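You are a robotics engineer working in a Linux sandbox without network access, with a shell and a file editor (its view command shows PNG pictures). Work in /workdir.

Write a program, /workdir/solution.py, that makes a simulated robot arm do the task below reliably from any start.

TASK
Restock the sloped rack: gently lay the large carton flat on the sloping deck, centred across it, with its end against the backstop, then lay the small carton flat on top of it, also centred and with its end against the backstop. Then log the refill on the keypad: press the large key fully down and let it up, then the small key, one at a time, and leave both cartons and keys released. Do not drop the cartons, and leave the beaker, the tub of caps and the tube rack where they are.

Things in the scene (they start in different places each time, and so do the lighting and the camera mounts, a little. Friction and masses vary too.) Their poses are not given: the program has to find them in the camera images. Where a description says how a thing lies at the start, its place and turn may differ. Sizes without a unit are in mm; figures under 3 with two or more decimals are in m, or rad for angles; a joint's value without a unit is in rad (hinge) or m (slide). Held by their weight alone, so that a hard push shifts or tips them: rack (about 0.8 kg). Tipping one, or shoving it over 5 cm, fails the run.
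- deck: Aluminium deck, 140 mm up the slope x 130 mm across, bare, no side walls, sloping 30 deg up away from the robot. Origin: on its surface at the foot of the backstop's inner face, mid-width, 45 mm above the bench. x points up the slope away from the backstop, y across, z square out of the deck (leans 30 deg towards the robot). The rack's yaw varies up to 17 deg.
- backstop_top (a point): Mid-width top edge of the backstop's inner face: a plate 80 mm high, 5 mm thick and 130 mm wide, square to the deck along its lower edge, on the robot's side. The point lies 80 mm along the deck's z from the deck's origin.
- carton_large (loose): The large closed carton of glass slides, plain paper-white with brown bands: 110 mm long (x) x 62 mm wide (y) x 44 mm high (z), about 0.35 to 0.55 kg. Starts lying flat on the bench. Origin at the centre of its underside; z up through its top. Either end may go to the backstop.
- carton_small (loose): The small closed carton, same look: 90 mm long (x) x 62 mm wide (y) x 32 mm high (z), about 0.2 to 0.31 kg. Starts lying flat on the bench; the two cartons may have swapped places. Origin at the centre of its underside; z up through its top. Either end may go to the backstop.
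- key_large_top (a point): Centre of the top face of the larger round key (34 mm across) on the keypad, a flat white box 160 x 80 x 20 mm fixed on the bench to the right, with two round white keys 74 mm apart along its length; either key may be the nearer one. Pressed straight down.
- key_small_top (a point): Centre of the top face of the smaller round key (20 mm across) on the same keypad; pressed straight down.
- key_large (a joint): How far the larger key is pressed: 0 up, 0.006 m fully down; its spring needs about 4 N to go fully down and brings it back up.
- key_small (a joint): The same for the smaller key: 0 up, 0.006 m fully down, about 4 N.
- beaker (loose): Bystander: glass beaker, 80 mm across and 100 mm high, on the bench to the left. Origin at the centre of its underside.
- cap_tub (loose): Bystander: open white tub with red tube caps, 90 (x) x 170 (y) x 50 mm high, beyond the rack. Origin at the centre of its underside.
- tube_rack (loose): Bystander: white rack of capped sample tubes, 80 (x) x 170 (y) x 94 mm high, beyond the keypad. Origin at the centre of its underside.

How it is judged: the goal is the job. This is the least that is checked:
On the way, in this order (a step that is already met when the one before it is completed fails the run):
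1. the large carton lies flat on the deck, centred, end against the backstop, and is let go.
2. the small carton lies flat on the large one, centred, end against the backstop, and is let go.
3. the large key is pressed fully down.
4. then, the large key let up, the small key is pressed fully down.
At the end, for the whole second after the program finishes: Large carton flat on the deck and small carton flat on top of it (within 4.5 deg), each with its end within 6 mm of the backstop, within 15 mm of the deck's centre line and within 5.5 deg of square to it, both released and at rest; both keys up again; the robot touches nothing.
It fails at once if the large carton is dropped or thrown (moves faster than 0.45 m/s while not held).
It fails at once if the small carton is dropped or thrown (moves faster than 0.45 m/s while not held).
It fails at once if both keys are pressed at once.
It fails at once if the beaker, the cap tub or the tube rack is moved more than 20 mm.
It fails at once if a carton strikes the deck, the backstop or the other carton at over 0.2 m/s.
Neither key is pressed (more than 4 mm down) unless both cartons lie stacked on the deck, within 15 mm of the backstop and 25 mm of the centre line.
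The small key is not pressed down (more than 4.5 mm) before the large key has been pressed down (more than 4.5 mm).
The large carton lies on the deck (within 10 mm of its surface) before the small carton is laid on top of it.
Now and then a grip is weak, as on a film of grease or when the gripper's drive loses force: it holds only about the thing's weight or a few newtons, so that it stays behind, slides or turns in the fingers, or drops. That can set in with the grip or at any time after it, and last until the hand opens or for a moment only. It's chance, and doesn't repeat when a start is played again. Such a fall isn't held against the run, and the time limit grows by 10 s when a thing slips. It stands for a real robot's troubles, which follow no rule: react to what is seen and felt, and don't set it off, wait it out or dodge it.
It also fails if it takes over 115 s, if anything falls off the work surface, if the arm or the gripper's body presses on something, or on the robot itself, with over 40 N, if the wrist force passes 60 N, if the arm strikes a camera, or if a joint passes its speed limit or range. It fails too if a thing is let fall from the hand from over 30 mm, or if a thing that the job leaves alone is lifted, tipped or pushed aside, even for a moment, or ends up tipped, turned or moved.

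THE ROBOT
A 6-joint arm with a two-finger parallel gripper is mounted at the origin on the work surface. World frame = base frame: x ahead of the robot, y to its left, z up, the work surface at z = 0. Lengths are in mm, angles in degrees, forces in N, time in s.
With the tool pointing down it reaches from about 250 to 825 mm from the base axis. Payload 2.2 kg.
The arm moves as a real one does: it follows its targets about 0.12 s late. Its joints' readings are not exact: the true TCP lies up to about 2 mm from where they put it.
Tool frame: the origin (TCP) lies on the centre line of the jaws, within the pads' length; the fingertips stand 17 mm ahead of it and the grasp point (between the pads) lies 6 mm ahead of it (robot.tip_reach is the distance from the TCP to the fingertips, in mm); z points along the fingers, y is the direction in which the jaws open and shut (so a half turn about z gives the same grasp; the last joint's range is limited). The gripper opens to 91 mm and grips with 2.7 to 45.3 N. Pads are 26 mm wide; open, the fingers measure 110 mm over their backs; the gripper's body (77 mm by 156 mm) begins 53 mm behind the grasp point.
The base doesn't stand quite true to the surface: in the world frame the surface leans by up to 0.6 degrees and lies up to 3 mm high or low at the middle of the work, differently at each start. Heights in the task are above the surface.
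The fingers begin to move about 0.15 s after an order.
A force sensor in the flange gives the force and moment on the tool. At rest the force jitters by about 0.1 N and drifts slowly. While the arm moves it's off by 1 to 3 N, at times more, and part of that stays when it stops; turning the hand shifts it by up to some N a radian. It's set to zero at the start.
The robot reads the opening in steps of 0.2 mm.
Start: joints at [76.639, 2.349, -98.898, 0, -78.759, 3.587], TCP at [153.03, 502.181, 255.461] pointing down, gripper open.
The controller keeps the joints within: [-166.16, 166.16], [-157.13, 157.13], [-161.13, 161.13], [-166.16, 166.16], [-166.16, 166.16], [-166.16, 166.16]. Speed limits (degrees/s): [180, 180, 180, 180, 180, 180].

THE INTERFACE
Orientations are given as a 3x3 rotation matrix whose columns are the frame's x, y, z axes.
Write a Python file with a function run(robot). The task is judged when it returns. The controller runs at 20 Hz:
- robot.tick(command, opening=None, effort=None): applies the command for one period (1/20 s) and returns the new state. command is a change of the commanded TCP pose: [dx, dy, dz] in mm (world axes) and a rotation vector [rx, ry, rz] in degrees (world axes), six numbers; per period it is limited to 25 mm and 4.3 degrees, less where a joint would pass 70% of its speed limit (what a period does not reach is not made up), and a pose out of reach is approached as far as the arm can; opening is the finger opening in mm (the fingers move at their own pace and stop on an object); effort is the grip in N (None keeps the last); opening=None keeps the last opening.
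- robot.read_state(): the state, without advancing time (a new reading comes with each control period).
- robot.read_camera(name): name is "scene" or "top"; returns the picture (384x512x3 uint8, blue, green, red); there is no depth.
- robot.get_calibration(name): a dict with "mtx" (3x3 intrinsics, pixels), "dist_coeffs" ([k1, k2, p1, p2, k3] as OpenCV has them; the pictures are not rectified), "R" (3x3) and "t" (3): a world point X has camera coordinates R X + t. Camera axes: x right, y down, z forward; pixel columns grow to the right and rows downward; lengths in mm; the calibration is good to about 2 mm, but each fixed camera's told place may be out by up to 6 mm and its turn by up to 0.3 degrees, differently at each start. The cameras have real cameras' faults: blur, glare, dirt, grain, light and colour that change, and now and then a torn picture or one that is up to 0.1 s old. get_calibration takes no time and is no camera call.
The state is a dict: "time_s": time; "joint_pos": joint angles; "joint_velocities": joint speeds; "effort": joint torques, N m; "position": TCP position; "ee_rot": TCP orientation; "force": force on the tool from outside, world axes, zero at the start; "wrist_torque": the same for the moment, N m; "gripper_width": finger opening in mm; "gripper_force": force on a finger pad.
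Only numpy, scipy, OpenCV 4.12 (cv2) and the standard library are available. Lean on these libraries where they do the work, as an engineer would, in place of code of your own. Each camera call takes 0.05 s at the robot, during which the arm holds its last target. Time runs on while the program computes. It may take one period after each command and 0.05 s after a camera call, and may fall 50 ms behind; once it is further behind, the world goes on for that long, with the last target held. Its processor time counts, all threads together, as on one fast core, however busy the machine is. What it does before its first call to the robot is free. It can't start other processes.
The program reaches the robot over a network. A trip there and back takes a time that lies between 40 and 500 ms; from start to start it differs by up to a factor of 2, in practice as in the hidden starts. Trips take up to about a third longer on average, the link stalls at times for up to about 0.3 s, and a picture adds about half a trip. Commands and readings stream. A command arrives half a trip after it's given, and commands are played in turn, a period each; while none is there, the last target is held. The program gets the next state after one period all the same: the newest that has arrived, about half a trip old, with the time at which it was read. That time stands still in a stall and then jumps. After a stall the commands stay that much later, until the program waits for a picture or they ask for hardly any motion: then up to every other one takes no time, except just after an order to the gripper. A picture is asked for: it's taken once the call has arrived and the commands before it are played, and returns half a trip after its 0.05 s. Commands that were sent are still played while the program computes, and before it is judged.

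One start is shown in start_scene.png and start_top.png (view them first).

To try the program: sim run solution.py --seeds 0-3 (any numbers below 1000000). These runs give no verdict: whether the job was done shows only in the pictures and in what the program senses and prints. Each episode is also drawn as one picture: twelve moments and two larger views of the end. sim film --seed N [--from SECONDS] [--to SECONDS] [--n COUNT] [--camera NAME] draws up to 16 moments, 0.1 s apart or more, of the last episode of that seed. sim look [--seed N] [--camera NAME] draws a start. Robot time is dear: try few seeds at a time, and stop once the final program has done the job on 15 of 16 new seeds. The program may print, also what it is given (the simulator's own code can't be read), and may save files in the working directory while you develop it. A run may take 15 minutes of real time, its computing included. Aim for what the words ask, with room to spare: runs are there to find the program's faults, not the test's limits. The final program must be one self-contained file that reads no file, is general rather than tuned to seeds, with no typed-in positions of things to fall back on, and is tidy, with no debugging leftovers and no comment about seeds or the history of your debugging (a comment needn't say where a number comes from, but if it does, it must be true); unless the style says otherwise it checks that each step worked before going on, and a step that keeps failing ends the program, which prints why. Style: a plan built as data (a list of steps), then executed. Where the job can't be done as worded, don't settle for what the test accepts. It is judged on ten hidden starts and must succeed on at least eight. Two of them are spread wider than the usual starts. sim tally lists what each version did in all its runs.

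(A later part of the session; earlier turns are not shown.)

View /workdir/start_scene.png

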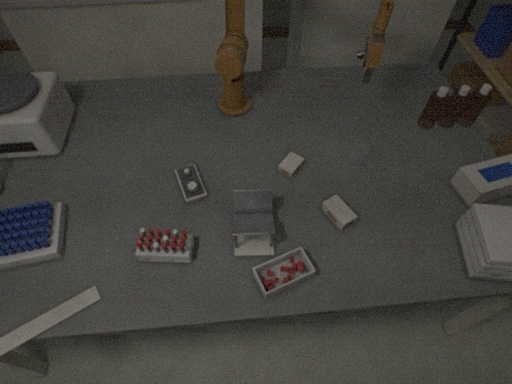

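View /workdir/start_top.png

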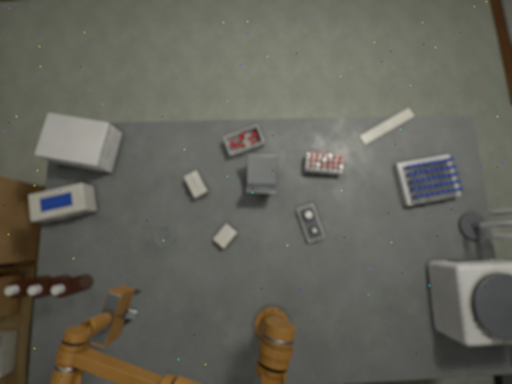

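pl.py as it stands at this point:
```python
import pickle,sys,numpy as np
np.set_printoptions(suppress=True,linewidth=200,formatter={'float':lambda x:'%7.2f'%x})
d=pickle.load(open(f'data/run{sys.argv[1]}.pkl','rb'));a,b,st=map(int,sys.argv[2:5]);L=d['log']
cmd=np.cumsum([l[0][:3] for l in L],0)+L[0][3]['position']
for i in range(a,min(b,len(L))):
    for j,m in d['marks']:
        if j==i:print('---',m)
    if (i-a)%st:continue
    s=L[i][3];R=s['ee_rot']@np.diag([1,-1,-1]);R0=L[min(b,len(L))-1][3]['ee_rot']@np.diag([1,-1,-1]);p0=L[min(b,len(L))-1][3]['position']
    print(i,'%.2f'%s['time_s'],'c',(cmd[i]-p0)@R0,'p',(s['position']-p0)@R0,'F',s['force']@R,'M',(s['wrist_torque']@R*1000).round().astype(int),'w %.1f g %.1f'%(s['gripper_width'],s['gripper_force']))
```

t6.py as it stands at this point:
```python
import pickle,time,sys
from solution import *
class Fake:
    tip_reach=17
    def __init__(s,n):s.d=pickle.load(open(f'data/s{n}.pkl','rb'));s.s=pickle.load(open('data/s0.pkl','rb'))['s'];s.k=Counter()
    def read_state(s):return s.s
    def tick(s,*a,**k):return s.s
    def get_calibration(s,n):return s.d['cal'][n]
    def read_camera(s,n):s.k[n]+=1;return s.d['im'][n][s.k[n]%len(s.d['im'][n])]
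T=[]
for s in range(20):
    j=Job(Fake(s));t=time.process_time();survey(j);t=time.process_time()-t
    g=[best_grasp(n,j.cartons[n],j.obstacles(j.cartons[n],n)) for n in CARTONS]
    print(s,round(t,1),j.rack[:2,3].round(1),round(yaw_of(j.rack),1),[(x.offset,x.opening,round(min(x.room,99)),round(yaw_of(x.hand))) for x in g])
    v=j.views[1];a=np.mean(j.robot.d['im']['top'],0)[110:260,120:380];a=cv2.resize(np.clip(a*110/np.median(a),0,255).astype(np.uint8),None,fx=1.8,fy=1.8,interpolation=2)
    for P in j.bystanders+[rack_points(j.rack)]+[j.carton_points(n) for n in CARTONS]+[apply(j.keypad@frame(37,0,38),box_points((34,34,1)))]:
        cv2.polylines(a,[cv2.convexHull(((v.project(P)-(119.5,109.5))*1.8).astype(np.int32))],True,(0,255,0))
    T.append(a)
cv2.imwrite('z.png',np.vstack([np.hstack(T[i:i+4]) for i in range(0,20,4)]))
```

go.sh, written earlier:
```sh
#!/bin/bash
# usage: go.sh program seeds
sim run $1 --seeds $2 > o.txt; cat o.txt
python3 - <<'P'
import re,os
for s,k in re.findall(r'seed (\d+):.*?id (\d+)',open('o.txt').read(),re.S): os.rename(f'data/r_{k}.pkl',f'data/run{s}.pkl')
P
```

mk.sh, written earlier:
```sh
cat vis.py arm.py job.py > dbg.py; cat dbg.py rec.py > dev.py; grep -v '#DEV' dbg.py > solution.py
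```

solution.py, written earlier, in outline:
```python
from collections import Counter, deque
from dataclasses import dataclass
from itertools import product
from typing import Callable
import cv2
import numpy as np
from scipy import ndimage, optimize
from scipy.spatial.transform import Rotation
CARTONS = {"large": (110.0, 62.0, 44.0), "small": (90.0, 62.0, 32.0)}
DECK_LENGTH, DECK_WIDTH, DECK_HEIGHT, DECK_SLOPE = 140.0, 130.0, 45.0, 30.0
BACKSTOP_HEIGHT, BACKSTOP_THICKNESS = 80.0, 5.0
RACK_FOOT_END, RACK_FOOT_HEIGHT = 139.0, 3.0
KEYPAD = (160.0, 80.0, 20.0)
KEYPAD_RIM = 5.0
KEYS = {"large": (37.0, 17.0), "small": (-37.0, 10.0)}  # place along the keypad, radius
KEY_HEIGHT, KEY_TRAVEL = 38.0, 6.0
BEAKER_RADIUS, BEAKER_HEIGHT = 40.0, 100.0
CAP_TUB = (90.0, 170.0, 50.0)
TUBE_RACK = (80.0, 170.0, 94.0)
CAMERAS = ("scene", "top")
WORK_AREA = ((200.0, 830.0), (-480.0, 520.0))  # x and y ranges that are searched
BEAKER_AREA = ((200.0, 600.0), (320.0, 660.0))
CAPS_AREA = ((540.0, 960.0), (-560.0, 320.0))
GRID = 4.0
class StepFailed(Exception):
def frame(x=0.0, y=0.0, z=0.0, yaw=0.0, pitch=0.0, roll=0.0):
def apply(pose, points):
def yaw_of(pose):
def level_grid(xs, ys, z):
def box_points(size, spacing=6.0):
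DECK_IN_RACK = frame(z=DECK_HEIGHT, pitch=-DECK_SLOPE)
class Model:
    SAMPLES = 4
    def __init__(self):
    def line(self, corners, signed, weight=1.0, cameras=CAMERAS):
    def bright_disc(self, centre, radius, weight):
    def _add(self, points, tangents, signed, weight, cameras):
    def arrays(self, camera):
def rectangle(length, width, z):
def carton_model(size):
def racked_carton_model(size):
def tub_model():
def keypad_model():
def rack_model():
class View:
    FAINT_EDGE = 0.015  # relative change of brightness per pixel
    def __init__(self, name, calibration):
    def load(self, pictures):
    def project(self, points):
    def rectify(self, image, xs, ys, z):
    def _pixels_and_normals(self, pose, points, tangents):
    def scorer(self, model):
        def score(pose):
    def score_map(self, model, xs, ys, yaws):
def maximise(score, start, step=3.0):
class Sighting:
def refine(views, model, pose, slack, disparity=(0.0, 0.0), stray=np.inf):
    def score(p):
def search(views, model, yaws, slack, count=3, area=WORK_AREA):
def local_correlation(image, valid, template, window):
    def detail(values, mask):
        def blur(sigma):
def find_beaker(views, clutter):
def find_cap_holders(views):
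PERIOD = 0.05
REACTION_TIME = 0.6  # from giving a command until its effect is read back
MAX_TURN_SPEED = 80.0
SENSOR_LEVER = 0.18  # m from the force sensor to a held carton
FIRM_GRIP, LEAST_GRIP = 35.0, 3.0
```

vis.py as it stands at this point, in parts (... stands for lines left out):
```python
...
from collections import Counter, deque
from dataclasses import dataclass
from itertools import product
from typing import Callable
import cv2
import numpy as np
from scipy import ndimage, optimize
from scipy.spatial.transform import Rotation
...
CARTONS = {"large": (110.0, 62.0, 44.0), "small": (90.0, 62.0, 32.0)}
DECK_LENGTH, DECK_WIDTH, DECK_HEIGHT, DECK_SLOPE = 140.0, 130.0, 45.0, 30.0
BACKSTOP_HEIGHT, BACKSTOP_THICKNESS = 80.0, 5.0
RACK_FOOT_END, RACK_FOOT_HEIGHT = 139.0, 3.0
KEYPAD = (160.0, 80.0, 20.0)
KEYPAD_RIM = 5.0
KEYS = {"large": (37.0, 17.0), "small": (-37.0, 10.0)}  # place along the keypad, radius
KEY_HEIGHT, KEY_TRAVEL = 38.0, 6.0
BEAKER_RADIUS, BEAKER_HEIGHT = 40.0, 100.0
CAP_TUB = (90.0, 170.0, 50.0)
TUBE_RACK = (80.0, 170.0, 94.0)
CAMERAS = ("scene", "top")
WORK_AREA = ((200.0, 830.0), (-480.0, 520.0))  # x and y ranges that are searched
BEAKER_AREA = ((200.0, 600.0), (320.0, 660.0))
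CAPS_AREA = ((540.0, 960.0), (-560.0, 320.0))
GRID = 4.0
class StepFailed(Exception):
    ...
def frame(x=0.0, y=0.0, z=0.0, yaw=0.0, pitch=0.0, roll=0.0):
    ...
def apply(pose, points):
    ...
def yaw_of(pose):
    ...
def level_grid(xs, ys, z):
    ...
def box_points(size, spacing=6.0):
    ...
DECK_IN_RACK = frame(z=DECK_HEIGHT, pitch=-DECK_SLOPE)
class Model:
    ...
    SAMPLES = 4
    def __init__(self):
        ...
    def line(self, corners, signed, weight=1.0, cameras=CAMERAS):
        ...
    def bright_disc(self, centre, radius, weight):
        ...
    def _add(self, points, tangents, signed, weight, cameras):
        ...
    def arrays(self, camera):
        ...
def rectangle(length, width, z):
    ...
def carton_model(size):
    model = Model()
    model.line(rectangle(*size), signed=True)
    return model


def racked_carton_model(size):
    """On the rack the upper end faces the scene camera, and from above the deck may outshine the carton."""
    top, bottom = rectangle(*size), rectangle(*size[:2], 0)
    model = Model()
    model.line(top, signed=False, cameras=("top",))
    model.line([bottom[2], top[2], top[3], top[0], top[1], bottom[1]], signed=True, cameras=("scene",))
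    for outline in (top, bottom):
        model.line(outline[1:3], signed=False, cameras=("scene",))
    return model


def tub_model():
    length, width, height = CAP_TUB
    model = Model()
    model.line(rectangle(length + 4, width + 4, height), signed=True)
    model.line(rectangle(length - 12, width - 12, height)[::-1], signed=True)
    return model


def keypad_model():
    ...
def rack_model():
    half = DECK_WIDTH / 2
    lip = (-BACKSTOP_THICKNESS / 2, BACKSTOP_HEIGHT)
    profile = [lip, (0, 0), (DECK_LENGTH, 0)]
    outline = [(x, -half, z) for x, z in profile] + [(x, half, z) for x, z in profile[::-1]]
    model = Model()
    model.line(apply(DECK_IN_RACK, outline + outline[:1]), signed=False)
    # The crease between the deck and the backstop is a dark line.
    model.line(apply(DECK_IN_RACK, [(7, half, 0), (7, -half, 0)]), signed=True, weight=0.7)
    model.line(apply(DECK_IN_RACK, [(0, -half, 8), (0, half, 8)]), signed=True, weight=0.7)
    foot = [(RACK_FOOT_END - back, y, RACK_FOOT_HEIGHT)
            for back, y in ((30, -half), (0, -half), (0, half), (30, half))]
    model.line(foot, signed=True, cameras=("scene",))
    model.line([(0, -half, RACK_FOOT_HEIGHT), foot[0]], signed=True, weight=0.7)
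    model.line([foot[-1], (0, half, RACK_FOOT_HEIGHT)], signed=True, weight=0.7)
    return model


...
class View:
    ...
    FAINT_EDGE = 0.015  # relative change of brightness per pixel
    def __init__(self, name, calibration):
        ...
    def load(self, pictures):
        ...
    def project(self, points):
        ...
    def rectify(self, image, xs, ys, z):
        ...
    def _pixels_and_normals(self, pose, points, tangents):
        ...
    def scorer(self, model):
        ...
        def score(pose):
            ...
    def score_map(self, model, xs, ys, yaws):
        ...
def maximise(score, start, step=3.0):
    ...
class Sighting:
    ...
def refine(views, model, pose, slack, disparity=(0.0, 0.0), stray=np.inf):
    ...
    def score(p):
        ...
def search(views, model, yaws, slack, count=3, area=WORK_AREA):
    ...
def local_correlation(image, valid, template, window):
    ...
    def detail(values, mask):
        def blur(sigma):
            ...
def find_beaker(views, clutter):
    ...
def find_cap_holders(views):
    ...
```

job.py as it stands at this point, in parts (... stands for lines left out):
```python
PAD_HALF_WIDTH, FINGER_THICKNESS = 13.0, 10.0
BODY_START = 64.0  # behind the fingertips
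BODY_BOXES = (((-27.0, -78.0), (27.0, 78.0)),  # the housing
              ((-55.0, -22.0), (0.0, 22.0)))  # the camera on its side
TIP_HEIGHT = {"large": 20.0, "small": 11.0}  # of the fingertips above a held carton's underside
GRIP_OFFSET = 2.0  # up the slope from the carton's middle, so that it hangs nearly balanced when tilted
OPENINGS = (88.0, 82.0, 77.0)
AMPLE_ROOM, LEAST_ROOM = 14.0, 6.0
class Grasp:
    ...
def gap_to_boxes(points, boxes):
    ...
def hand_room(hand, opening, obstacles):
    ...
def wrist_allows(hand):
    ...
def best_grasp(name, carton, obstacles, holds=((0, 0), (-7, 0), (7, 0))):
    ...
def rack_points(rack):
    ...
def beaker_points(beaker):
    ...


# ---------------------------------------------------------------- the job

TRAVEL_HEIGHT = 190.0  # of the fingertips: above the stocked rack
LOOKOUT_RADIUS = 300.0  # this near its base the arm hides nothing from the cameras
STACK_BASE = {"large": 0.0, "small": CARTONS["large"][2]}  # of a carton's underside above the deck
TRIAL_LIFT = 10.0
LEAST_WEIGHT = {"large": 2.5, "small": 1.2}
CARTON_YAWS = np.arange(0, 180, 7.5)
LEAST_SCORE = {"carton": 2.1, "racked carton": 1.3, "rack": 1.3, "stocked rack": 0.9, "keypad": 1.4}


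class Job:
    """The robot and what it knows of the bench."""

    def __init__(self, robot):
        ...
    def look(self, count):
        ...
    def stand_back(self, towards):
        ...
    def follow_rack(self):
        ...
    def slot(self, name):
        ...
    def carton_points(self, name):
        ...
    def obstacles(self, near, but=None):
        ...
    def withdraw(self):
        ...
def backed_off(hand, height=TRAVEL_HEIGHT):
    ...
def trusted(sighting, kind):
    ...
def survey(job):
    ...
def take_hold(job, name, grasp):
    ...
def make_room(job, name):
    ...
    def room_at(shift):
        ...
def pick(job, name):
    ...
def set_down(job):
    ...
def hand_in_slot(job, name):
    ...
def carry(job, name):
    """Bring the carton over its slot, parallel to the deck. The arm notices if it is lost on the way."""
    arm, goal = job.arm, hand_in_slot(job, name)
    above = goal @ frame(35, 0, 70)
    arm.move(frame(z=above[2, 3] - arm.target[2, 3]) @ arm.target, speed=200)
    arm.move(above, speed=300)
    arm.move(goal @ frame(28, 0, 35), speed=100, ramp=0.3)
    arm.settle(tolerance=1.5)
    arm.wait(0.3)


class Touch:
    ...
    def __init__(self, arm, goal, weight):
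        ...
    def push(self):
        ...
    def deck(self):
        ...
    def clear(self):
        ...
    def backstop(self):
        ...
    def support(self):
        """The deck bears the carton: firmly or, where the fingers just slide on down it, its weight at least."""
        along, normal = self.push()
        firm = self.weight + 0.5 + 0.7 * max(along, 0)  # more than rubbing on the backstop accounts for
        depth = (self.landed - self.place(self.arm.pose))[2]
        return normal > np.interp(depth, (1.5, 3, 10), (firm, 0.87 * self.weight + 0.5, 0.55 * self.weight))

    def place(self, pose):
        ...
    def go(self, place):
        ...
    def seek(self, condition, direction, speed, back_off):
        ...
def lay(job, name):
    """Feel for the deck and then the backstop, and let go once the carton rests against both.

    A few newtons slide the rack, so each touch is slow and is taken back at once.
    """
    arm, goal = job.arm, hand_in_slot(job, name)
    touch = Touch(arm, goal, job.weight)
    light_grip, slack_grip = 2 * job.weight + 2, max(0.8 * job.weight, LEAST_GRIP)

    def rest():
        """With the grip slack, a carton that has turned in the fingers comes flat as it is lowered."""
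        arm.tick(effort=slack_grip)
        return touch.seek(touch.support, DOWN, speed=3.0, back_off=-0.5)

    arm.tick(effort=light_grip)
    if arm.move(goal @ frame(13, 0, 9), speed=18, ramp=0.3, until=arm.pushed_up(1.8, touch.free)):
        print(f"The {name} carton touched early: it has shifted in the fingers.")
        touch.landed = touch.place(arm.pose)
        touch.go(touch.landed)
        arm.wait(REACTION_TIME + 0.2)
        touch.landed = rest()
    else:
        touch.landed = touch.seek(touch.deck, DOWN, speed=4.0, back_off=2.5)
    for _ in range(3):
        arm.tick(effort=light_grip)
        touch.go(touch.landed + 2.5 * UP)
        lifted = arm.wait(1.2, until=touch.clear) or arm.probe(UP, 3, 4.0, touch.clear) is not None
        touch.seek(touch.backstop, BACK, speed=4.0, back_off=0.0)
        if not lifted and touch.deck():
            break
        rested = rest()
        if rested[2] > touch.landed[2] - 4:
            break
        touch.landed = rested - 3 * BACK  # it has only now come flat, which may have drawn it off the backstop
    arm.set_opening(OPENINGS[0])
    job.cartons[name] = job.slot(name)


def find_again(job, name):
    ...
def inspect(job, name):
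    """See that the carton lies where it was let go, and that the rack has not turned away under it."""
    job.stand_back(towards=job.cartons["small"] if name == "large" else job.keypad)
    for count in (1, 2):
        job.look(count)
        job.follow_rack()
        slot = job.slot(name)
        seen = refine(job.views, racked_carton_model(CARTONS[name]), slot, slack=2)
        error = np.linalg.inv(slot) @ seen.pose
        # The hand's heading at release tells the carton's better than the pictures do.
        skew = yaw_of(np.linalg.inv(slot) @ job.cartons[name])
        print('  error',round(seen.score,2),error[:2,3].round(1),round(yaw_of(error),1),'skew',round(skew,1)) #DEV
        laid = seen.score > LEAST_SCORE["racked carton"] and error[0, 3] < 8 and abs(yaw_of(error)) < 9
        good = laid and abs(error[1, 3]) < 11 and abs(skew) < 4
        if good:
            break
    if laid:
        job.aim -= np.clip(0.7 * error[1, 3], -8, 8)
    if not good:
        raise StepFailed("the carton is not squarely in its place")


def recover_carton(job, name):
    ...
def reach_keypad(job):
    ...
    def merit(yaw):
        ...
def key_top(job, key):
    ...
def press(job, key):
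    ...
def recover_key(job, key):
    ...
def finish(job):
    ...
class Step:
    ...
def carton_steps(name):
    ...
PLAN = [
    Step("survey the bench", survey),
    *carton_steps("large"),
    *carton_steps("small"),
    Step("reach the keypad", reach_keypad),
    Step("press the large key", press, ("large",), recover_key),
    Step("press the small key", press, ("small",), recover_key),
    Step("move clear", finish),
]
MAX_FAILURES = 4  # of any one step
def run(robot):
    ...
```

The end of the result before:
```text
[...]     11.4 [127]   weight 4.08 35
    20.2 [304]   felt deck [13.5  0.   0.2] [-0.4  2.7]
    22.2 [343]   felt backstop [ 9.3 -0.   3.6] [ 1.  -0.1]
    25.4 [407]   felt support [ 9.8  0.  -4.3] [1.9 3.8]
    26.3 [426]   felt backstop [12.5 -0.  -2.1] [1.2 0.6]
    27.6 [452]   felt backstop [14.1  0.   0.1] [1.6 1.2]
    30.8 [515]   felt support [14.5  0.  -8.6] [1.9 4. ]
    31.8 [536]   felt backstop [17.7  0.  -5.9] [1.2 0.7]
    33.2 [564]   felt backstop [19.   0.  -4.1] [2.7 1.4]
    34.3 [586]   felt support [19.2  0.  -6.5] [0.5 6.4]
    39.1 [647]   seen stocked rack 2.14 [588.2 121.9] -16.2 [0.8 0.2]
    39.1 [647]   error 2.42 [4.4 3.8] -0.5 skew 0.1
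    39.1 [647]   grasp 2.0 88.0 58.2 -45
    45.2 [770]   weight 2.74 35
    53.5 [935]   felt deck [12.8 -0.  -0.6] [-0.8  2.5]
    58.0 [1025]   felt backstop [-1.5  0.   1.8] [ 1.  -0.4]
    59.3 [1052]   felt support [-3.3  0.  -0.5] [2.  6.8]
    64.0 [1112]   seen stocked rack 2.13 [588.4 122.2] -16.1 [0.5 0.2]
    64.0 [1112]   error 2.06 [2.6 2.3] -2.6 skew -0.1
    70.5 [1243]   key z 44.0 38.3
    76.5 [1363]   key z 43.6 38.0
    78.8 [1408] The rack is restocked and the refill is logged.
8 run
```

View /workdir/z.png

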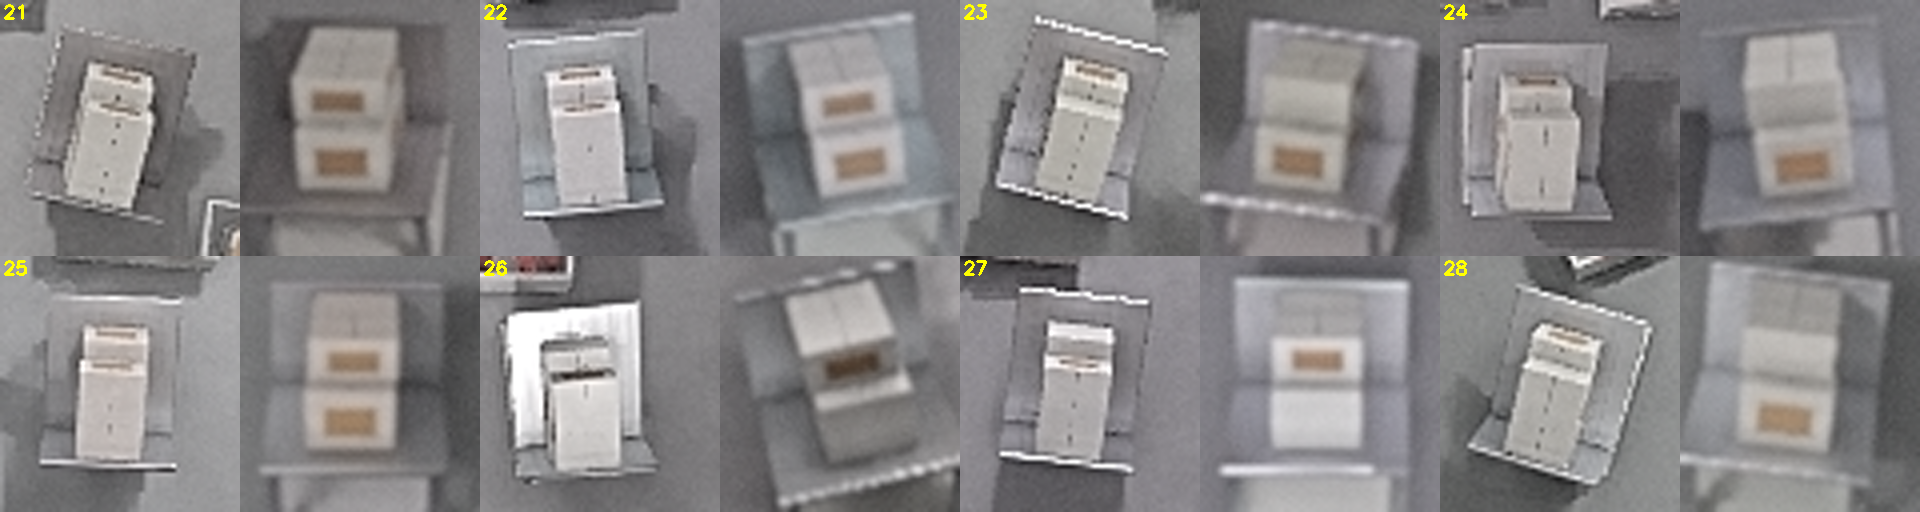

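```bash
cd /workdir; python3 pl.py 28 336 600 4; echo; python3 pl.py 25 376 470 3; cat > t10.py <<'E'
import pickle,sys,re
from solution import *
T=[]
for s,j in((25,0),(25,2),(25,-1),(22,1),(21,-1),(28,1)):
    d=pickle.load(open(f'data/run{s}.pkl','rb'));ks=sorted({k for k,n,_ in d['ims'] if n=='top'})
    V=[View(n,d['cal'][n]) for n in CAMERAS]
    for k in(ks[0],ks[j]):
        for v in V:v.load([i for kk,m,i in d['ims'] if kk==k and m==v.name])
        if k==ks[0]:
            dd=np.mean([search(V,carton_model(z),CARTON_YAWS,8)[0].disparity for z in CARTONS.values()],0);V[0].shift[:2]+=dd;V[1].shift[:2]-=dd
            rack=search(V,rack_model(),np.arange(-28,29,4),3)[0].pose
    rack=refine(V,rack_model(),rack,3,stray=7).pose;D=rack@DECK_IN_RACK
    P=[(x,y,z) for y in(-65,65) for x,z in((0,80),(0,0),(140,0))]+[(x,y,z) for y in(-31,31) for x,z in((0,44),(110,44),(110,0))]
    for v in V:
        u,w=v.project(apply(D,[50,0,10])).astype(int);a=cv2.cvtColor(cv2.resize(np.clip(v.grey[w-36:w+36,u-36:u+36]*170-50,0,255).astype(np.uint8),(432,432),interpolation=2),8)
        for p in P:cv2.circle(a,((v.project(apply(D,p))-(u-36.5,w-36.5))*6).astype(int),2,(0,255,0),-1)
        T.append(a)
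cv2.imwrite('z.png',np.vstack([np.hstack(T[i:i+4]) for i in range(0,len(T),4)]))
E
python3 t10.py
```

View /workdir/z.png

```text
336 21.88 c [ -10.97   -0.44    9.71] p [  -9.54   -0.27   10.39] F [  -5.77   -0.50   -1.49] M [-18 499 -67] w 61.9 g 10.1
340 22.09 c [ -11.77   -0.43    9.71] p [ -10.27   -0.53   10.41] F [  -5.92   -1.08   -1.44] M [-11 487 -74] w 61.9 g 10.1
---   felt backstop [ 9.3 -0.   3.6] [ 1.  -0.1]
344 22.29 c [ -10.34   -0.44    9.71] p [ -10.40   -0.51   10.64] F [  -4.37   -1.06   -2.11] M [-102  146  -84] w 61.9 g 10.1
348 22.48 c [ -10.34   -0.44    9.56] p [ -10.63   -0.46   10.71] F [  -3.07   -2.15   -0.58] M [-193  -41  -89] w 61.9 g 10.1
352 22.69 c [ -10.34   -0.44    8.96] p [ -10.71   -0.36   10.74] F [  -3.68   -0.69   -0.47] M [  22   97 -144] w 62.0 g 3.3
356 22.89 c [ -10.34   -0.43    8.36] p [ -10.71   -0.37   10.75] F [  -4.01   -1.09    1.23] M [  28  179 -108] w 62.0 g 3.2
360 23.09 c [ -10.35   -0.43    7.76] p [ -10.75   -0.33   10.70] F [  -2.92   -0.99    2.47] M [ -58  100 -122] w 62.0 g 3.3
364 23.28 c [ -10.35   -0.43    7.16] p [ -11.86   -0.26    9.11] F [  -3.99   -2.57    2.41] M [-314  202 -118] w 62.0 g 3.3
368 23.49 c [ -10.35   -0.43    6.56] p [ -11.05    0.48    8.43] F [  -4.44   -2.56    2.35] M [-343  248  -61] w 62.0 g 3.3
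372 23.68 c [ -10.35   -0.43    5.96] p [ -10.32    0.48    7.91] F [  -4.69   -1.94    2.04] M [-205  237  -33] w 62.0 g 3.3
376 23.87 c [ -10.35   -0.43    5.36] p [  -9.99    0.47    7.39] F [  -4.23   -1.26    2.23] M [-97 197 -30] w 62.0 g 3.3
380 24.09 c [ -10.35   -0.43    4.76] p [  -9.98    0.43    6.69] F [  -4.13   -0.76    2.46] M [ -3 172 -41] w 62.0 g 3.3
384 24.29 c [ -10.35   -0.43    4.16] p [ -10.13    0.38    6.04] F [  -4.28   -0.49    2.45] M [ 73 157 -63] w 62.0 g 3.3
388 24.48 c [ -10.35   -0.43    3.56] p [ -10.04    0.35    5.46] F [  -4.35   -0.40    2.20] M [ 189  197 -103] w 62.0 g 3.3
392 24.67 c [ -10.35   -0.43    2.96] p [  -9.90    0.34    4.95] F [  -4.42    0.23    2.36] M [ 275  186 -116] w 62.0 g 3.3
396 24.89 c [ -10.35   -0.43    2.36] p [  -9.85    0.23    4.27] F [  -4.07    0.81    2.17] M [ 331  177 -127] w 62.0 g 3.3
400 25.09 c [ -10.35   -0.43    1.76] p [  -9.83    0.22    3.67] F [  -4.63    1.36    2.27] M [ 405  169 -130] w 62.0 g 3.3
404 25.27 c [ -10.35   -0.43    1.16] p [  -9.87    0.09    3.09] F [  -4.72    1.43    2.21] M [ 395  157 -132] w 62.0 g 3.3
---   felt support [ 9.8  0.  -4.3] [1.9 3.8]
408 25.48 c [ -10.35   -0.43    2.20] p [  -9.92   -0.04    2.41] F [  -4.26    1.13    2.43] M [ 401  160 -130] w 62.0 g 3.3
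412 25.68 c [  -6.87   -0.43    5.20] p [  -9.94   -0.06    1.80] F [  -4.29    0.96    2.35] M [ 402  169 -130] w 62.0 g 3.3
416 25.89 c [  -6.87   -0.43    5.20] p [  -9.94   -0.09    1.73] F [  -3.90    0.78    2.10] M [ 350  151 -177] w 61.9 g 10.2
420 26.09 c [  -6.87   -0.43    5.20] p [  -8.79   -0.48    2.81] F [  -5.32    0.17   -0.54] M [ 188  307 -117] w 61.9 g 10.2
424 26.29 c [  -6.87   -0.43    5.20] p [  -7.23   -0.52    4.73] F [  -4.65   -0.88   -0.87] M [ 48 283 -83] w 61.9 g 10.2
---   felt backstop [12.5 -0.  -2.1] [1.2 0.6]
428 26.49 c [  -7.10   -0.43    5.20] p [  -6.75   -0.52    5.46] F [  -5.33   -1.95   -0.67] M [-76 292 -58] w 61.9 g 10.2
432 26.68 c [  -7.10   -0.43    5.20] p [  -6.58   -0.51    5.71] F [  -5.12   -2.15   -0.46] M [-166  303  -59] w 61.9 g 10.2
436 26.88 c [  -7.90   -0.43    5.20] p [  -6.48   -0.50    5.83] F [  -5.38   -2.17   -0.43] M [-176  313  -64] w 61.9 g 10.2
440 27.08 c [  -8.70   -0.43    5.20] p [  -6.42   -0.49    5.89] F [  -5.30   -2.33   -0.37] M [-175  309  -67] w 61.9 g 10.2
444 27.27 c [  -9.50   -0.43    5.20] p [  -6.12   -0.41    6.26] F [  -5.13   -1.74    0.13] M [-135  333  -63] w 61.9 g 10.2
448 27.49 c [ -10.30   -0.43    5.20] p [  -5.78   -0.36    6.66] F [  -5.07   -2.41   -0.10] M [-193  300  -27] w 61.9 g 10.2
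---   felt backstop [14.1  0.   0.1] [1.6 1.2]
452 27.69 c [  -8.22   -0.43    5.20] p [  -5.78   -0.02    7.12] F [  -2.65   -2.08    0.17] M [-152  -77  -31] w 61.9 g 10.2
456 27.89 c [  -5.55   -0.44    5.19] p [  -8.26   -0.00    6.78] F [  -2.97   -2.25    2.51] M [-228  -84 -109] w 61.9 g 10.2
460 28.07 c [  -5.55   -0.44    4.74] p [  -9.19    0.07    6.50] F [  -3.42   -0.04    1.26] M [ 152  138 -240] w 61.9 g 10.2
464 28.28 c [  -5.55   -0.43    4.14] p [  -7.87    0.91    6.47] F [  -4.62   -2.71    1.22] M [-357  283  -52] w 62.0 g 3.3
468 28.48 c [  -5.55   -0.43    3.54] p [  -5.78    0.97    5.76] F [  -4.14   -1.11    1.31] M [-95 250 -42] w 62.0 g 3.3
472 28.68 c [  -5.55   -0.43    2.94] p [  -5.07    0.85    5.13] F [  -4.95    0.16    2.13] M [132 215 -77] w 62.0 g 3.3
476 28.89 c [  -5.55   -0.43    2.34] p [  -4.99    0.53    4.42] F [  -4.01    1.59    1.84] M [ 349  168 -127] w 62.0 g 3.3
480 29.06 c [  -5.55   -0.43    1.74] p [  -5.16    0.29    3.87] F [  -4.02    1.66    2.14] M [ 395  141 -127] w 62.0 g 3.3
484 29.29 c [  -5.55   -0.43    1.14] p [  -5.58   -0.27    2.98] F [  -4.03    1.55    1.92] M [ 409  144 -115] w 62.0 g 3.3
488 29.48 c [  -5.55   -0.43    0.54] p [  -5.85   -0.56    2.34] F [  -3.55    1.54    1.64] M [ 425  151 -104] w 62.0 g 3.3
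492 29.68 c [  -5.55   -0.43   -0.06] p [  -5.71   -0.60    1.60] F [  -4.36    0.21    2.50] M [ 271  206 -117] w 62.0 g 3.3
496 29.89 c [  -5.56   -0.43   -0.66] p [  -5.66   -0.60    0.93] F [  -4.14   -0.05    2.28] M [ 205  167 -121] w 62.0 g 3.3
500 30.08 c [  -5.56   -0.43   -1.26] p [  -5.44   -0.59    0.40] F [  -4.38   -0.35    2.31] M [  67  249 -123] w 62.0 g 3.3
504 30.26 c [  -5.56   -0.43   -1.86] p [  -5.11   -0.58   -0.04] F [  -4.35   -1.62    1.72] M [ -82  200 -123] w 62.0 g 3.3
508 30.49 c [  -5.56   -0.43   -2.46] p [  -5.11   -0.57   -0.73] F [  -4.02   -2.23    1.61] M [-232  176 -126] w 62.0 g 3.3
512 30.69 c [  -5.56   -0.43   -3.06] p [  -5.18   -0.46   -1.34] F [  -3.85   -2.82    1.73] M [-294  174 -108] w 62.0 g 3.3
---   felt support [14.5  0.  -8.6] [1.9 4. ]
516 30.88 c [  -5.56   -0.43   -2.08] p [  -5.22   -0.37   -1.90] F [  -4.27   -3.24    2.28] M [-374  164  -88] w 62.0 g 3.3
520 31.09 c [  -5.56   -0.43   -2.08] p [  -5.22   -0.29   -2.51] F [  -4.41   -3.12    2.08] M [-404  178  -70] w 62.0 g 3.3
524 31.29 c [  -2.18   -0.43    0.92] p [  -5.22   -0.26   -2.55] F [  -4.34   -2.60    1.19] M [-320  164  -59] w 62.0 g 3.3
528 31.48 c [  -2.18   -0.43    0.92] p [  -5.22   -0.26   -2.55] F [  -3.93   -2.69    1.38] M [-333  148  -67] w 61.9 g 10.2
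532 31.69 c [  -2.18   -0.43    0.92] p [  -2.44    0.47    0.34] F [  -4.62   -2.20    0.12] M [-166  288  -51] w 61.9 g 10.2
---   felt backstop [17.7  0.  -5.9] [1.2 0.7]
536 31.86 c [  -1.97   -0.43    0.92] p [  -1.96    0.46    1.20] F [  -4.98   -1.73   -0.08] M [-65 284 -66] w 61.9 g 10.2
540 32.08 c [  -1.97   -0.43    0.92] p [  -1.75    0.40    1.62] F [  -4.37   -0.33   -0.28] M [-21 268 -72] w 61.9 g 10.2
544 32.29 c [  -2.37   -0.43    0.92] p [  -1.67    0.38    1.75] F [  -4.94   -0.98    0.02] M [ -5 314 -81] w 61.9 g 10.2
548 32.48 c [  -3.17   -0.43    0.92] p [  -1.66    0.38    1.76] F [  -4.72   -0.52   -0.36] M [ 17 312 -91] w 61.9 g 10.2
552 32.67 c [  -3.97   -0.43    0.92] p [  -1.66    0.38    1.77] F [  -4.65   -0.64   -0.39] M [ 19 308 -88] w 61.9 g 10.2
556 32.88 c [  -4.77   -0.43    0.92] p [  -1.23    0.40    2.28] F [  -5.00   -2.29    0.01] M [-173  337  -46] w 61.9 g 10.2
560 33.07 c [  -5.57   -0.43    0.92] p [  -0.89    0.47    2.69] F [  -5.07   -1.44   -0.45] M [-169  327  -33] w 61.9 g 10.2
---   felt backstop [19.   0.  -4.1] [2.7 1.4]
564 33.29 c [  -3.41   -0.43    0.92] p [  -0.95   -0.00    2.96] F [  -2.43    1.50    1.55] M [ 460 -126  -94] w 61.9 g 10.2
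568 33.49 c [  -0.65   -0.44    0.91] p [  -3.16   -0.60    2.29] F [  -2.27    1.86    2.65] M [ 499  -82 -114] w 61.9 g 10.2
572 33.68 c [  -0.66   -0.44    0.46] p [  -4.25   -0.70    1.98] F [  -4.10    0.17    2.36] M [ 250  116 -255] w 62.0 g 10.2
576 33.88 c [  -0.66   -0.43   -0.14] p [  -3.36   -0.36    1.82] F [  -4.75   -1.64    1.71] M [-227  277 -109] w 62.0 g 3.3
580 34.08 c [  -0.66   -0.43   -0.74] p [  -1.29   -0.32    1.12] F [  -4.71   -2.64    1.68] M [-285  254  -38] w 62.0 g 3.3
584 34.29 c [  -0.66   -0.43   -1.34] p [  -0.57   -0.31    0.55] F [  -5.59   -2.86    4.34] M [-317  415  -29] w 62.0 g 3.3
---   felt support [19.2  0.  -6.5] [0.5 6.4]
588 34.49 c [  -0.66   -0.43   -0.00] p [  -0.24   -0.07    0.34] F [  -5.40   -2.91    6.94] M [-417  311  -86] w 62.0 g 3.3
592 34.67 c [  -0.66   -0.43   -0.00] p [   0.09    0.03    0.10] F [  -4.78   -1.98    7.78] M [-199  316  -30] w 62.0 g 3.3
596 34.89 c [  -0.66   -0.43   -0.00] p [   0.08    0.03    0.09] F [  -5.14   -1.94    7.70] M [-197  313  -31] w 62.0 g 3.3

376 23.69 c [  -2.28   -0.43    6.06] p [  -0.38   -0.07    6.73] F [  -1.27    1.13   -2.91] M [-41 621  19] w 62.0 g 9.6
379 23.83 c [  -2.88   -0.43    6.07] p [  -0.49   -0.04    6.86] F [  -0.36    0.91   -2.97] M [-82 483  43] w 62.0 g 9.6
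---   felt backstop [3.9 0.  2.1] [0.9 0.1]
382 23.98 c [  -0.45   -0.43    6.06] p [  -0.67    0.04    6.99] F [   0.39    1.05   -3.12] M [-52 313  54] w 62.0 g 9.6
385 24.14 c [  -0.45   -0.43    5.91] p [  -1.04    0.12    7.11] F [   0.52    1.21   -1.94] M [-13 269  21] w 62.0 g 9.6
388 24.28 c [  -0.45   -0.43    5.46] p [  -1.04    0.11    7.10] F [   0.81    1.04   -2.93] M [-53 256  49] w 62.0 g 3.0
391 24.43 c [  -0.45   -0.43    5.01] p [  -1.05    0.12    7.10] F [   0.50    1.05   -2.53] M [ 17 295 -40] w 62.0 g 3.0
394 24.58 c [  -0.45   -0.43    4.56] p [  -1.59    0.07    6.51] F [   0.97    0.79   -2.67] M [-26 225   8] w 62.0 g 3.1
397 24.74 c [  -0.45   -0.43    4.11] p [  -1.61    0.18    5.50] F [  -1.42    1.32   -3.53] M [-44 571   1] w 62.0 g 3.1
400 24.89 c [  -0.45   -0.43    3.66] p [  -1.37    0.39    4.96] F [  -1.44    0.97   -3.29] M [-62 641  15] w 62.0 g 3.1
403 25.04 c [  -0.45   -0.43    3.21] p [  -0.86    0.52    4.72] F [  -1.64    1.10   -2.86] M [-52 661   4] w 62.0 g 3.1
406 25.19 c [  -0.45   -0.43    2.76] p [  -0.72    0.58    4.43] F [  -1.67    1.18   -2.05] M [-63 664   7] w 62.0 g 3.1
409 25.34 c [  -0.46   -0.43    2.31] p [  -0.78    0.61    4.06] F [  -1.85    1.54   -1.74] M [ 47 665  22] w 62.0 g 3.1
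412 25.48 c [  -0.46   -0.43    1.86] p [  -0.65    0.22    3.78] F [  -1.73    1.89   -0.20] M [176 641  23] w 62.0 g 3.1
415 25.64 c [  -0.46   -0.43    1.41] p [  -0.06    0.03    3.40] F [  -1.38    1.49    1.23] M [ 12 602  20] w 62.0 g 3.1
---   felt support [ 4.4  0.  -1.5] [0.4 4.6]
418 25.79 c [  -0.45   -0.43    2.82] p [   0.49    0.00    2.94] F [  -0.38    0.73    0.38] M [-46 407   6] w 62.0 g 3.1
421 25.95 c [  -0.45   -0.43    2.82] p [   0.64    0.01    2.48] F [  -0.01    0.95    0.90] M [-133  300   28] w 62.0 g 3.1
424 26.09 c [  -0.46   -0.43    2.67] p [   0.58    0.01    2.31] F [   0.50    0.52    0.21] M [-124  265   43] w 62.0 g 3.1
427 26.25 c [  -0.46   -0.43    2.22] p [   0.58    0.01    2.31] F [   0.10    0.71    0.09] M [-126  269   48] w 62.0 g 3.1
430 26.38 c [  -0.46   -0.43    1.77] p [   0.59    0.00    2.31] F [   0.09    1.66    0.50] M [120 388  11] w 62.0 g 3.1
433 26.53 c [  -0.46   -0.43    1.32] p [   0.59    0.00    2.31] F [  -0.47    2.22    0.46] M [155 397  11] w 62.0 g 3.1
436 26.68 c [  -0.46   -0.43    0.87] p [   0.63   -0.12    2.32] F [  -1.20    1.99   -0.07] M [149 480   9] w 62.0 g 3.1
439 26.84 c [  -0.46   -0.43    0.42] p [   0.65   -0.14    2.32] F [  -1.05    1.93   -0.11] M [162 485   0] w 62.0 g 3.1
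442 26.99 c [  -0.46   -0.43   -0.03] p [   0.68   -0.19    2.33] F [  -0.76    2.09   -0.13] M [133 478   6] w 62.0 g 3.1
445 27.14 c [  -0.46   -0.43   -0.48] p [   0.71   -0.22    2.34] F [  -0.88    2.10   -0.25] M [133 476   3] w 62.0 g 3.1
448 27.29 c [  -0.46   -0.43   -0.93] p [   0.74   -0.25    2.34] F [  -0.78    1.93    0.45] M [164 475  21] w 62.0 g 3.1
451 27.44 c [  -0.46   -0.43   -1.38] p [   0.31   -0.26    1.40] F [   0.45    1.00    0.91] M [-17 258  10] w 62.0 g 3.1
---   felt support [ 4.2  0.  -4.2] [2.3 4. ]
454 27.58 c [  -0.46   -0.43    0.05] p [  -0.35   -0.21    0.24] F [   0.24    0.14    1.05] M [-157  254   21] w 62.0 g 3.1
457 27.72 c [  -0.46   -0.43    0.05] p [  -0.77   -0.16   -0.54] F [   0.30    0.74    1.16] M [-233  273   42] w 62.0 g 3.1
460 27.89 c [  -0.46   -0.43    0.05] p [  -1.02   -0.11   -1.05] F [   0.64   -0.31    0.06] M [-219  273   73] w 62.0 g 3.1
463 28.02 c [  -0.46   -0.43    0.05] p [  -1.02   -0.11   -1.05] F [   0.28   -0.17   -0.09] M [-228  267   76] w 62.0 g 3.1
466 28.19 c [  -0.46   -0.43    0.05] p [  -0.84   -0.05   -0.87] F [  -0.20    0.96   -0.14] M [-20 314   9] w 65.8 g 0.0
469 28.34 c [  -0.46   -0.43    0.05] p [   0.00    0.00    0.00] F [  -0.11    0.90    0.09] M [-44 318   2] w 81.2 g 0.0
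```

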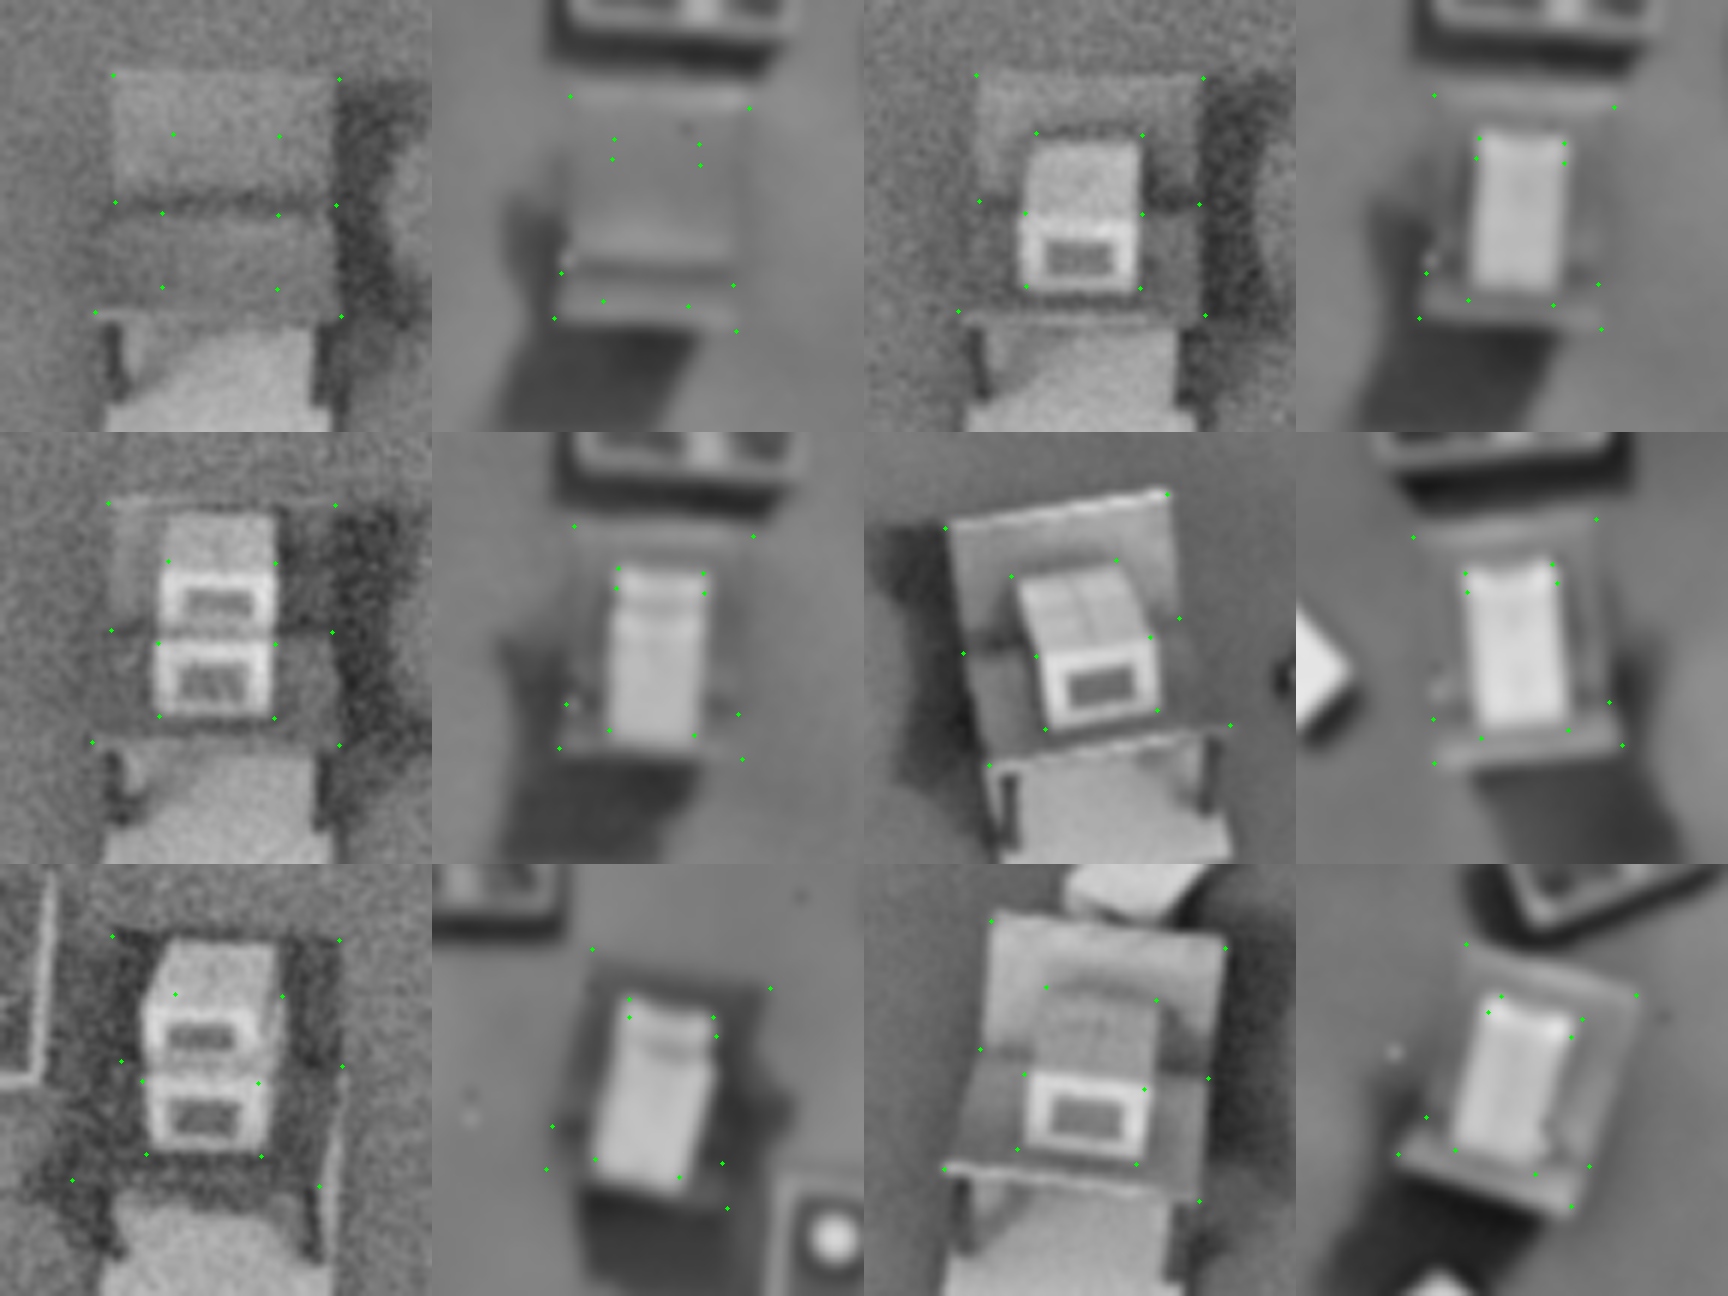

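```bash
cd /workdir; python3 - <<'E'
s=open('vis.py').read()
s=s.replace('''    model.line(top, signed=False, cameras=("top",))
''','''    model.line(top, signed=False, cameras=("top",))
    model.line(bottom[1:3], signed=False)
''').replace('''    for outline in (top, bottom):
        model.line(outline[1:3], signed=False, cameras=("scene",))
''','''    model.line(top[1:3], signed=False, cameras=("scene",))
''').replace("On the rack the upper end faces the scene camera, and from above","On the rack both cameras see the upper end, and from above").replace("signed=True, weight=0.7)\n    model.line(apply(DECK_IN_RACK, [(0, -half, 8), (0, half, 8)]), signed=True, weight=0.7)","signed=True)\n    model.line(apply(DECK_IN_RACK, [(0, -half, 8), (0, half, 8)]), signed=True)")
open('vis.py','w').write(s)
s=open('job.py').read()
s=s.replace("(1.5, 3, 10), (firm, 0.87 * self.weight + 0.5, 0.55 * self.weight)","(1.5, 3, 6), (firm, 0.87 * self.weight + 0.5, 0.75 * self.weight)")
i=s.index("    if arm.move(goal @ frame(13, 0, 9)");j=s.index("    arm.set_opening(OPENINGS[0])\n    job.cartons")
s=s[:i]+'''    if arm.move(goal @ frame(16, 0, 9), speed=18, ramp=0.3, until=arm.pushed_up(1.8, touch.free)):
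        print(f"The {name} carton touched early: it has shifted in the fingers.")
        touch.go(touch.place(arm.pose))
        arm.wait(REACTION_TIME + 0.2)
        touch.landed = touch.seek(touch.deck, DOWN, speed=4.0, back_off=-0.5)
        touch.landed = rest()
    else:
        touch.landed = touch.seek(touch.deck, DOWN, speed=4.0, back_off=HOVER)
    for _ in range(3):
        arm.tick(effort=light_grip)
        touch.go(touch.landed + HOVER * UP)
        lifted = arm.wait(1.2, until=touch.clear) or arm.probe(UP, 3, 4.0, touch.clear) is not None
        met = touch.seek(touch.backstop, BACK, speed=4.0, back_off=0.0)
        if not lifted and touch.deck():
            break
        arm.move(goal @ frame(met[0], 0, touch.landed[2] - 0.7), speed=4, ramp=0)
        rested = rest()
        sunk = touch.landed[2] - rested[2]
        if sunk < (3 if touch.push()[1] > job.weight + 1.5 else 6):
            break
        touch.landed = rested - 3 * BACK  # it has only now come flat, which may have drawn it off the backstop
'''+s[j:]
s=s.replace("""        arm.tick(effort=slack_grip)
""","""        arm.tick(effort=slack_grip)
        arm.wait(REACTION_TIME, until=lambda: arm.state["gripper_force"] < slack_grip + 1)
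""")
s=s.replace("goal @ frame(28, 0, 35)","goal @ frame(31, 0, 35)").replace("goal @ frame(35, 0, 70)","goal @ frame(38, 0, 70)")
s=s.replace("TRIAL_LIFT = 10.0\n","TRIAL_LIFT = 10.0\nHOVER = 2.5  # of a carton over the deck, on its way to the backstop\n")
s=s.replace("error[0, 3] < 8","error[0, 3] < 16").replace("        # The hand's heading at release tells the carton's better than the pictures do.\n","        # Touch has told the gap to the backstop, and the hand the heading, better than the pictures can:\n        # for those two they only catch gross faults.\n")
open('job.py','w').write(s)
E
sh mk.sh; export OMP_NUM_THREADS=1 OPENBLAS_NUM_THREADS=1; python3 t6.py | cut -c1-32 | paste - - - -; ./go.sh dev.py 25,28,29,30 | grep -v '> \|drawn\|printed\| id \| key -\?[0-9]\|seen carton\|seen keypad\|grasp'
```

```text
0 1.7 [499.1  38.7] -16.4 [(2.0,	1 1.7 [592.3 -86.1] 15.4 [(2.0, 	2 1.7 [586.5 -79.5] -14.0 [(2.0,	3 1.6 [550.  -66.3] 3.4 [(2.0, 8
4 1.6 [514.2  23.4] -14.8 [(2.0,	5 1.6 [ 476.  -127.4] -7.3 [(2.0	6 1.7 [607.9 -30. ] -3.9 [(2.0, 	7 1.6 [581.2 -99.3] -9.3 [(2.0, 
8 1.7 [464.7 -25.2] 9.6 [(2.0, 8	9 1.6 [570.8 -53.4] 9.7 [(2.0, 8	10 1.7 [ 584.7 -155.8] -12.2 [(2	11 1.6 [ 452.5 -151.6] -17.1 [(2
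12 1.7 [601.  64.] -11.4 [(2.0, 	13 1.6 [652.9  84.7] -8.2 [(2.0,	14 1.6 [5.906e+02 2.000e-01] 13.	15 1.6 [563.1 -36.4] -15.5 [(2.0
16 1.6 [578.2 -44.1] -5.8 [(2.0,	17 1.7 [ 495.7 -157.6] -3.9 [(2.	18 1.6 [476.1 -44.6] -14.6 [(2.0	19 1.7 [526.7  14.4] -14.9 [(2.0
seed 25: ran (72.26 s, 1.96 s of it while the program computed)
  peaks (forces smoothed over 0.04 s; joint_speed as a share of its limit): {'wrist_N': 12.82, 'joint_speed': 0.39}
    2.9 [1]   seen rack 1.63 [536.8   8.6] -5.1 [0.2 0.2]
    11.3 [131]   weight 4.1 35
    20.2 [309]   felt deck [16.7  0.  -1.2] [-0.1  2. ]
    24.5 [394]   felt backstop [3.7 0.  2.1] [ 0.8 -0.1]
    26.3 [430]   felt support [ 4.4  0.  -1.4] [0.3 5.2]
    30.6 [488]   seen stocked rack 1.42 [537.4   7.9] -4.1 [ 0.9 -0.3]
    30.6 [488]   error 2.74 [ 9.7 -1.7] -1.1 skew -0.8
    36.9 [614]   weight 2.38 35
    47.1 [818]   felt deck [16.1 -0.  -4.6] [-0.6  2.4]
    50.9 [893]   felt backstop [ 4.9  0.  -2. ] [ 0.8 -0.5]
    52.3 [921]   felt support [ 3.8  0.  -5.3] [-0.4  4.5]
    56.7 [977]   seen stocked rack 1.31 [543.3   6.4] -4.3 [-0.6 -0. ]
    56.7 [977]   error 2.53 [-2.   0.9] 0.1 skew 0.2
    63.0 [1103]   key z 42.8 37.8
    68.5 [1212]   key z 41.9 37.1
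    70.7 [1257] The rack is restocked and the refill is logged.
seed 28: ran (71.6 s, 1.98 s of it while the program computed)
  peaks (forces smoothed over 0.04 s; joint_speed as a share of its limit): {'wrist_N': 12.18, 'joint_speed': 0.56}
    3.1 [1]   seen rack 2.35 [586.3 121.7] -16.0 [ 0.8 -0.2]
    11.3 [126]   weight 4.11 35
    20.2 [304]   felt deck [16.5  0.   0.1] [-0.2  1.6]
    23.0 [360]   felt backstop [9.4 0.  3.5] [ 1.  -0.1]
    25.1 [401]   felt support [10.   0.  -0.6] [-0.3  5. ]
    29.7 [462]   seen stocked rack 2.05 [588.2 122.2] -16.1 [0.8 0. ]
    29.7 [462]   error 2.39 [3.1 3.7] -0.8 skew 0.1
    35.9 [586]   weight 2.86 35
    44.2 [751]   felt deck [15.8 -0.  -0.6] [-0.3  1.6]
    49.5 [857]   felt backstop [-1.7  0.   1.8] [ 0.8 -0.5]
    50.8 [883]   felt support [-3.4  0.  -0.7] [ 2.3 10.7]
    55.3 [942]   seen stocked rack 2.07 [588.1 122.6] -15.8 [0.6 0.2]
    55.3 [942]   error 2.19 [-3.8  3.1] -3.3 skew -0.3
    61.7 [1070]   key z 43.3 38.2
    67.7 [1191]   key z 43.8 38.0
    70.0 [1237] The rack is restocked and the refill is logged.
seed 29: ran (70.23 s, 1.98 s of it while the program computed)
  peaks (forces smoothed over 0.04 s; joint_speed as a share of its limit): {'wrist_N': 14.84, 'joint_speed': 0.47}
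    3.7 [1]   seen rack 1.81 [501.8 -43.7] -8.6 [-0.4  0.2]
    12.5 [138]   weight 5.04 35
    19.8 [284]   felt deck [14.7  0.   4.7] [-0.   2.4]
    23.3 [354]   felt backstop [5.5 0.  8. ] [ 0.9 -0.4]
    25.4 [396]   felt support [7.1 0.  4. ] [0.4 5.9]
    30.1 [453]   seen stocked rack 1.32 [504.3 -44.7] -9.0 [-0.4 -0.2]
    30.1 [453]   error 2.44 [1.6 1.6] 1.3 skew 0.4
    36.3 [577]   weight 3.61 35
    43.7 [724]   felt deck [14.9  0.   4.8] [-0.3  2.7]
    48.5 [821]   felt backstop [0.2 0.  7.5] [ 1.1 -0.2]
    50.0 [849]   felt support [-0.9  0.   4.2] [-0.1  5.2]
    54.5 [902]   seen stocked rack 1.45 [507.  -45.4] -9.2 [-0.4 -0.3]
    54.5 [902]   error 2.53 [ 5.8 -0.1] 2.6 skew 0.2
    60.3 [1018]   key z 44.2 40.0
    66.3 [1137]   key z 45.4 39.9
    68.6 [1184] The rack is restocked and the refill is logged.
seed 30: ran (77.15 s, 1.94 s of it while the program computed)
  peaks (forces smoothed over 0.04 s; joint_speed as a share of its limit): {'wrist_N': 12.16, 'joint_speed': 0.7}
    3.5 [1]   seen rack 1.98 [ 529.7 -121.1] 3.5 [-0.5 -0. ]
    14.7 [184]   weight 4.27 35
    25.2 [395]   felt deck [13.8 -0.   4.1] [-0.   1.6]
    28.3 [458]   felt backstop [ 5.5 -0.   7.1] [1.3 0.2]
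    30.4 [498]   felt support [5.9 0.  3.3] [0.6 5.5]
    35.1 [558]   seen stocked rack 1.49 [ 531.9 -121.1] 4.2 [-1.1 -0.6]
    35.1 [558]   error 3.11 [-4.3 -0.2] -0.3 skew -0.6
    41.6 [686]   weight 3.14 35
    49.8 [851]   felt deck [14.7 -0.   2.8] [-0.4  1.8]
    54.2 [938]   felt backstop [2.7 0.  5.7] [ 1.  -0.5]
    56.1 [977]   felt support [3.6 0.  2.1] [-1.   4.2]
    60.7 [1031]   seen stocked rack 1.63 [ 533.3 -121.6] 4.5 [-0.9 -0.3]
    60.7 [1031]   error 3.14 [1.2 0.8] -0.4 skew -0.3
    67.2 [1162]   key z 41.4 36.2
    73.2 [1281]   key z 41.8 35.9
    75.5 [1328] The rack is restocked and the refill is logged.
4 run
```

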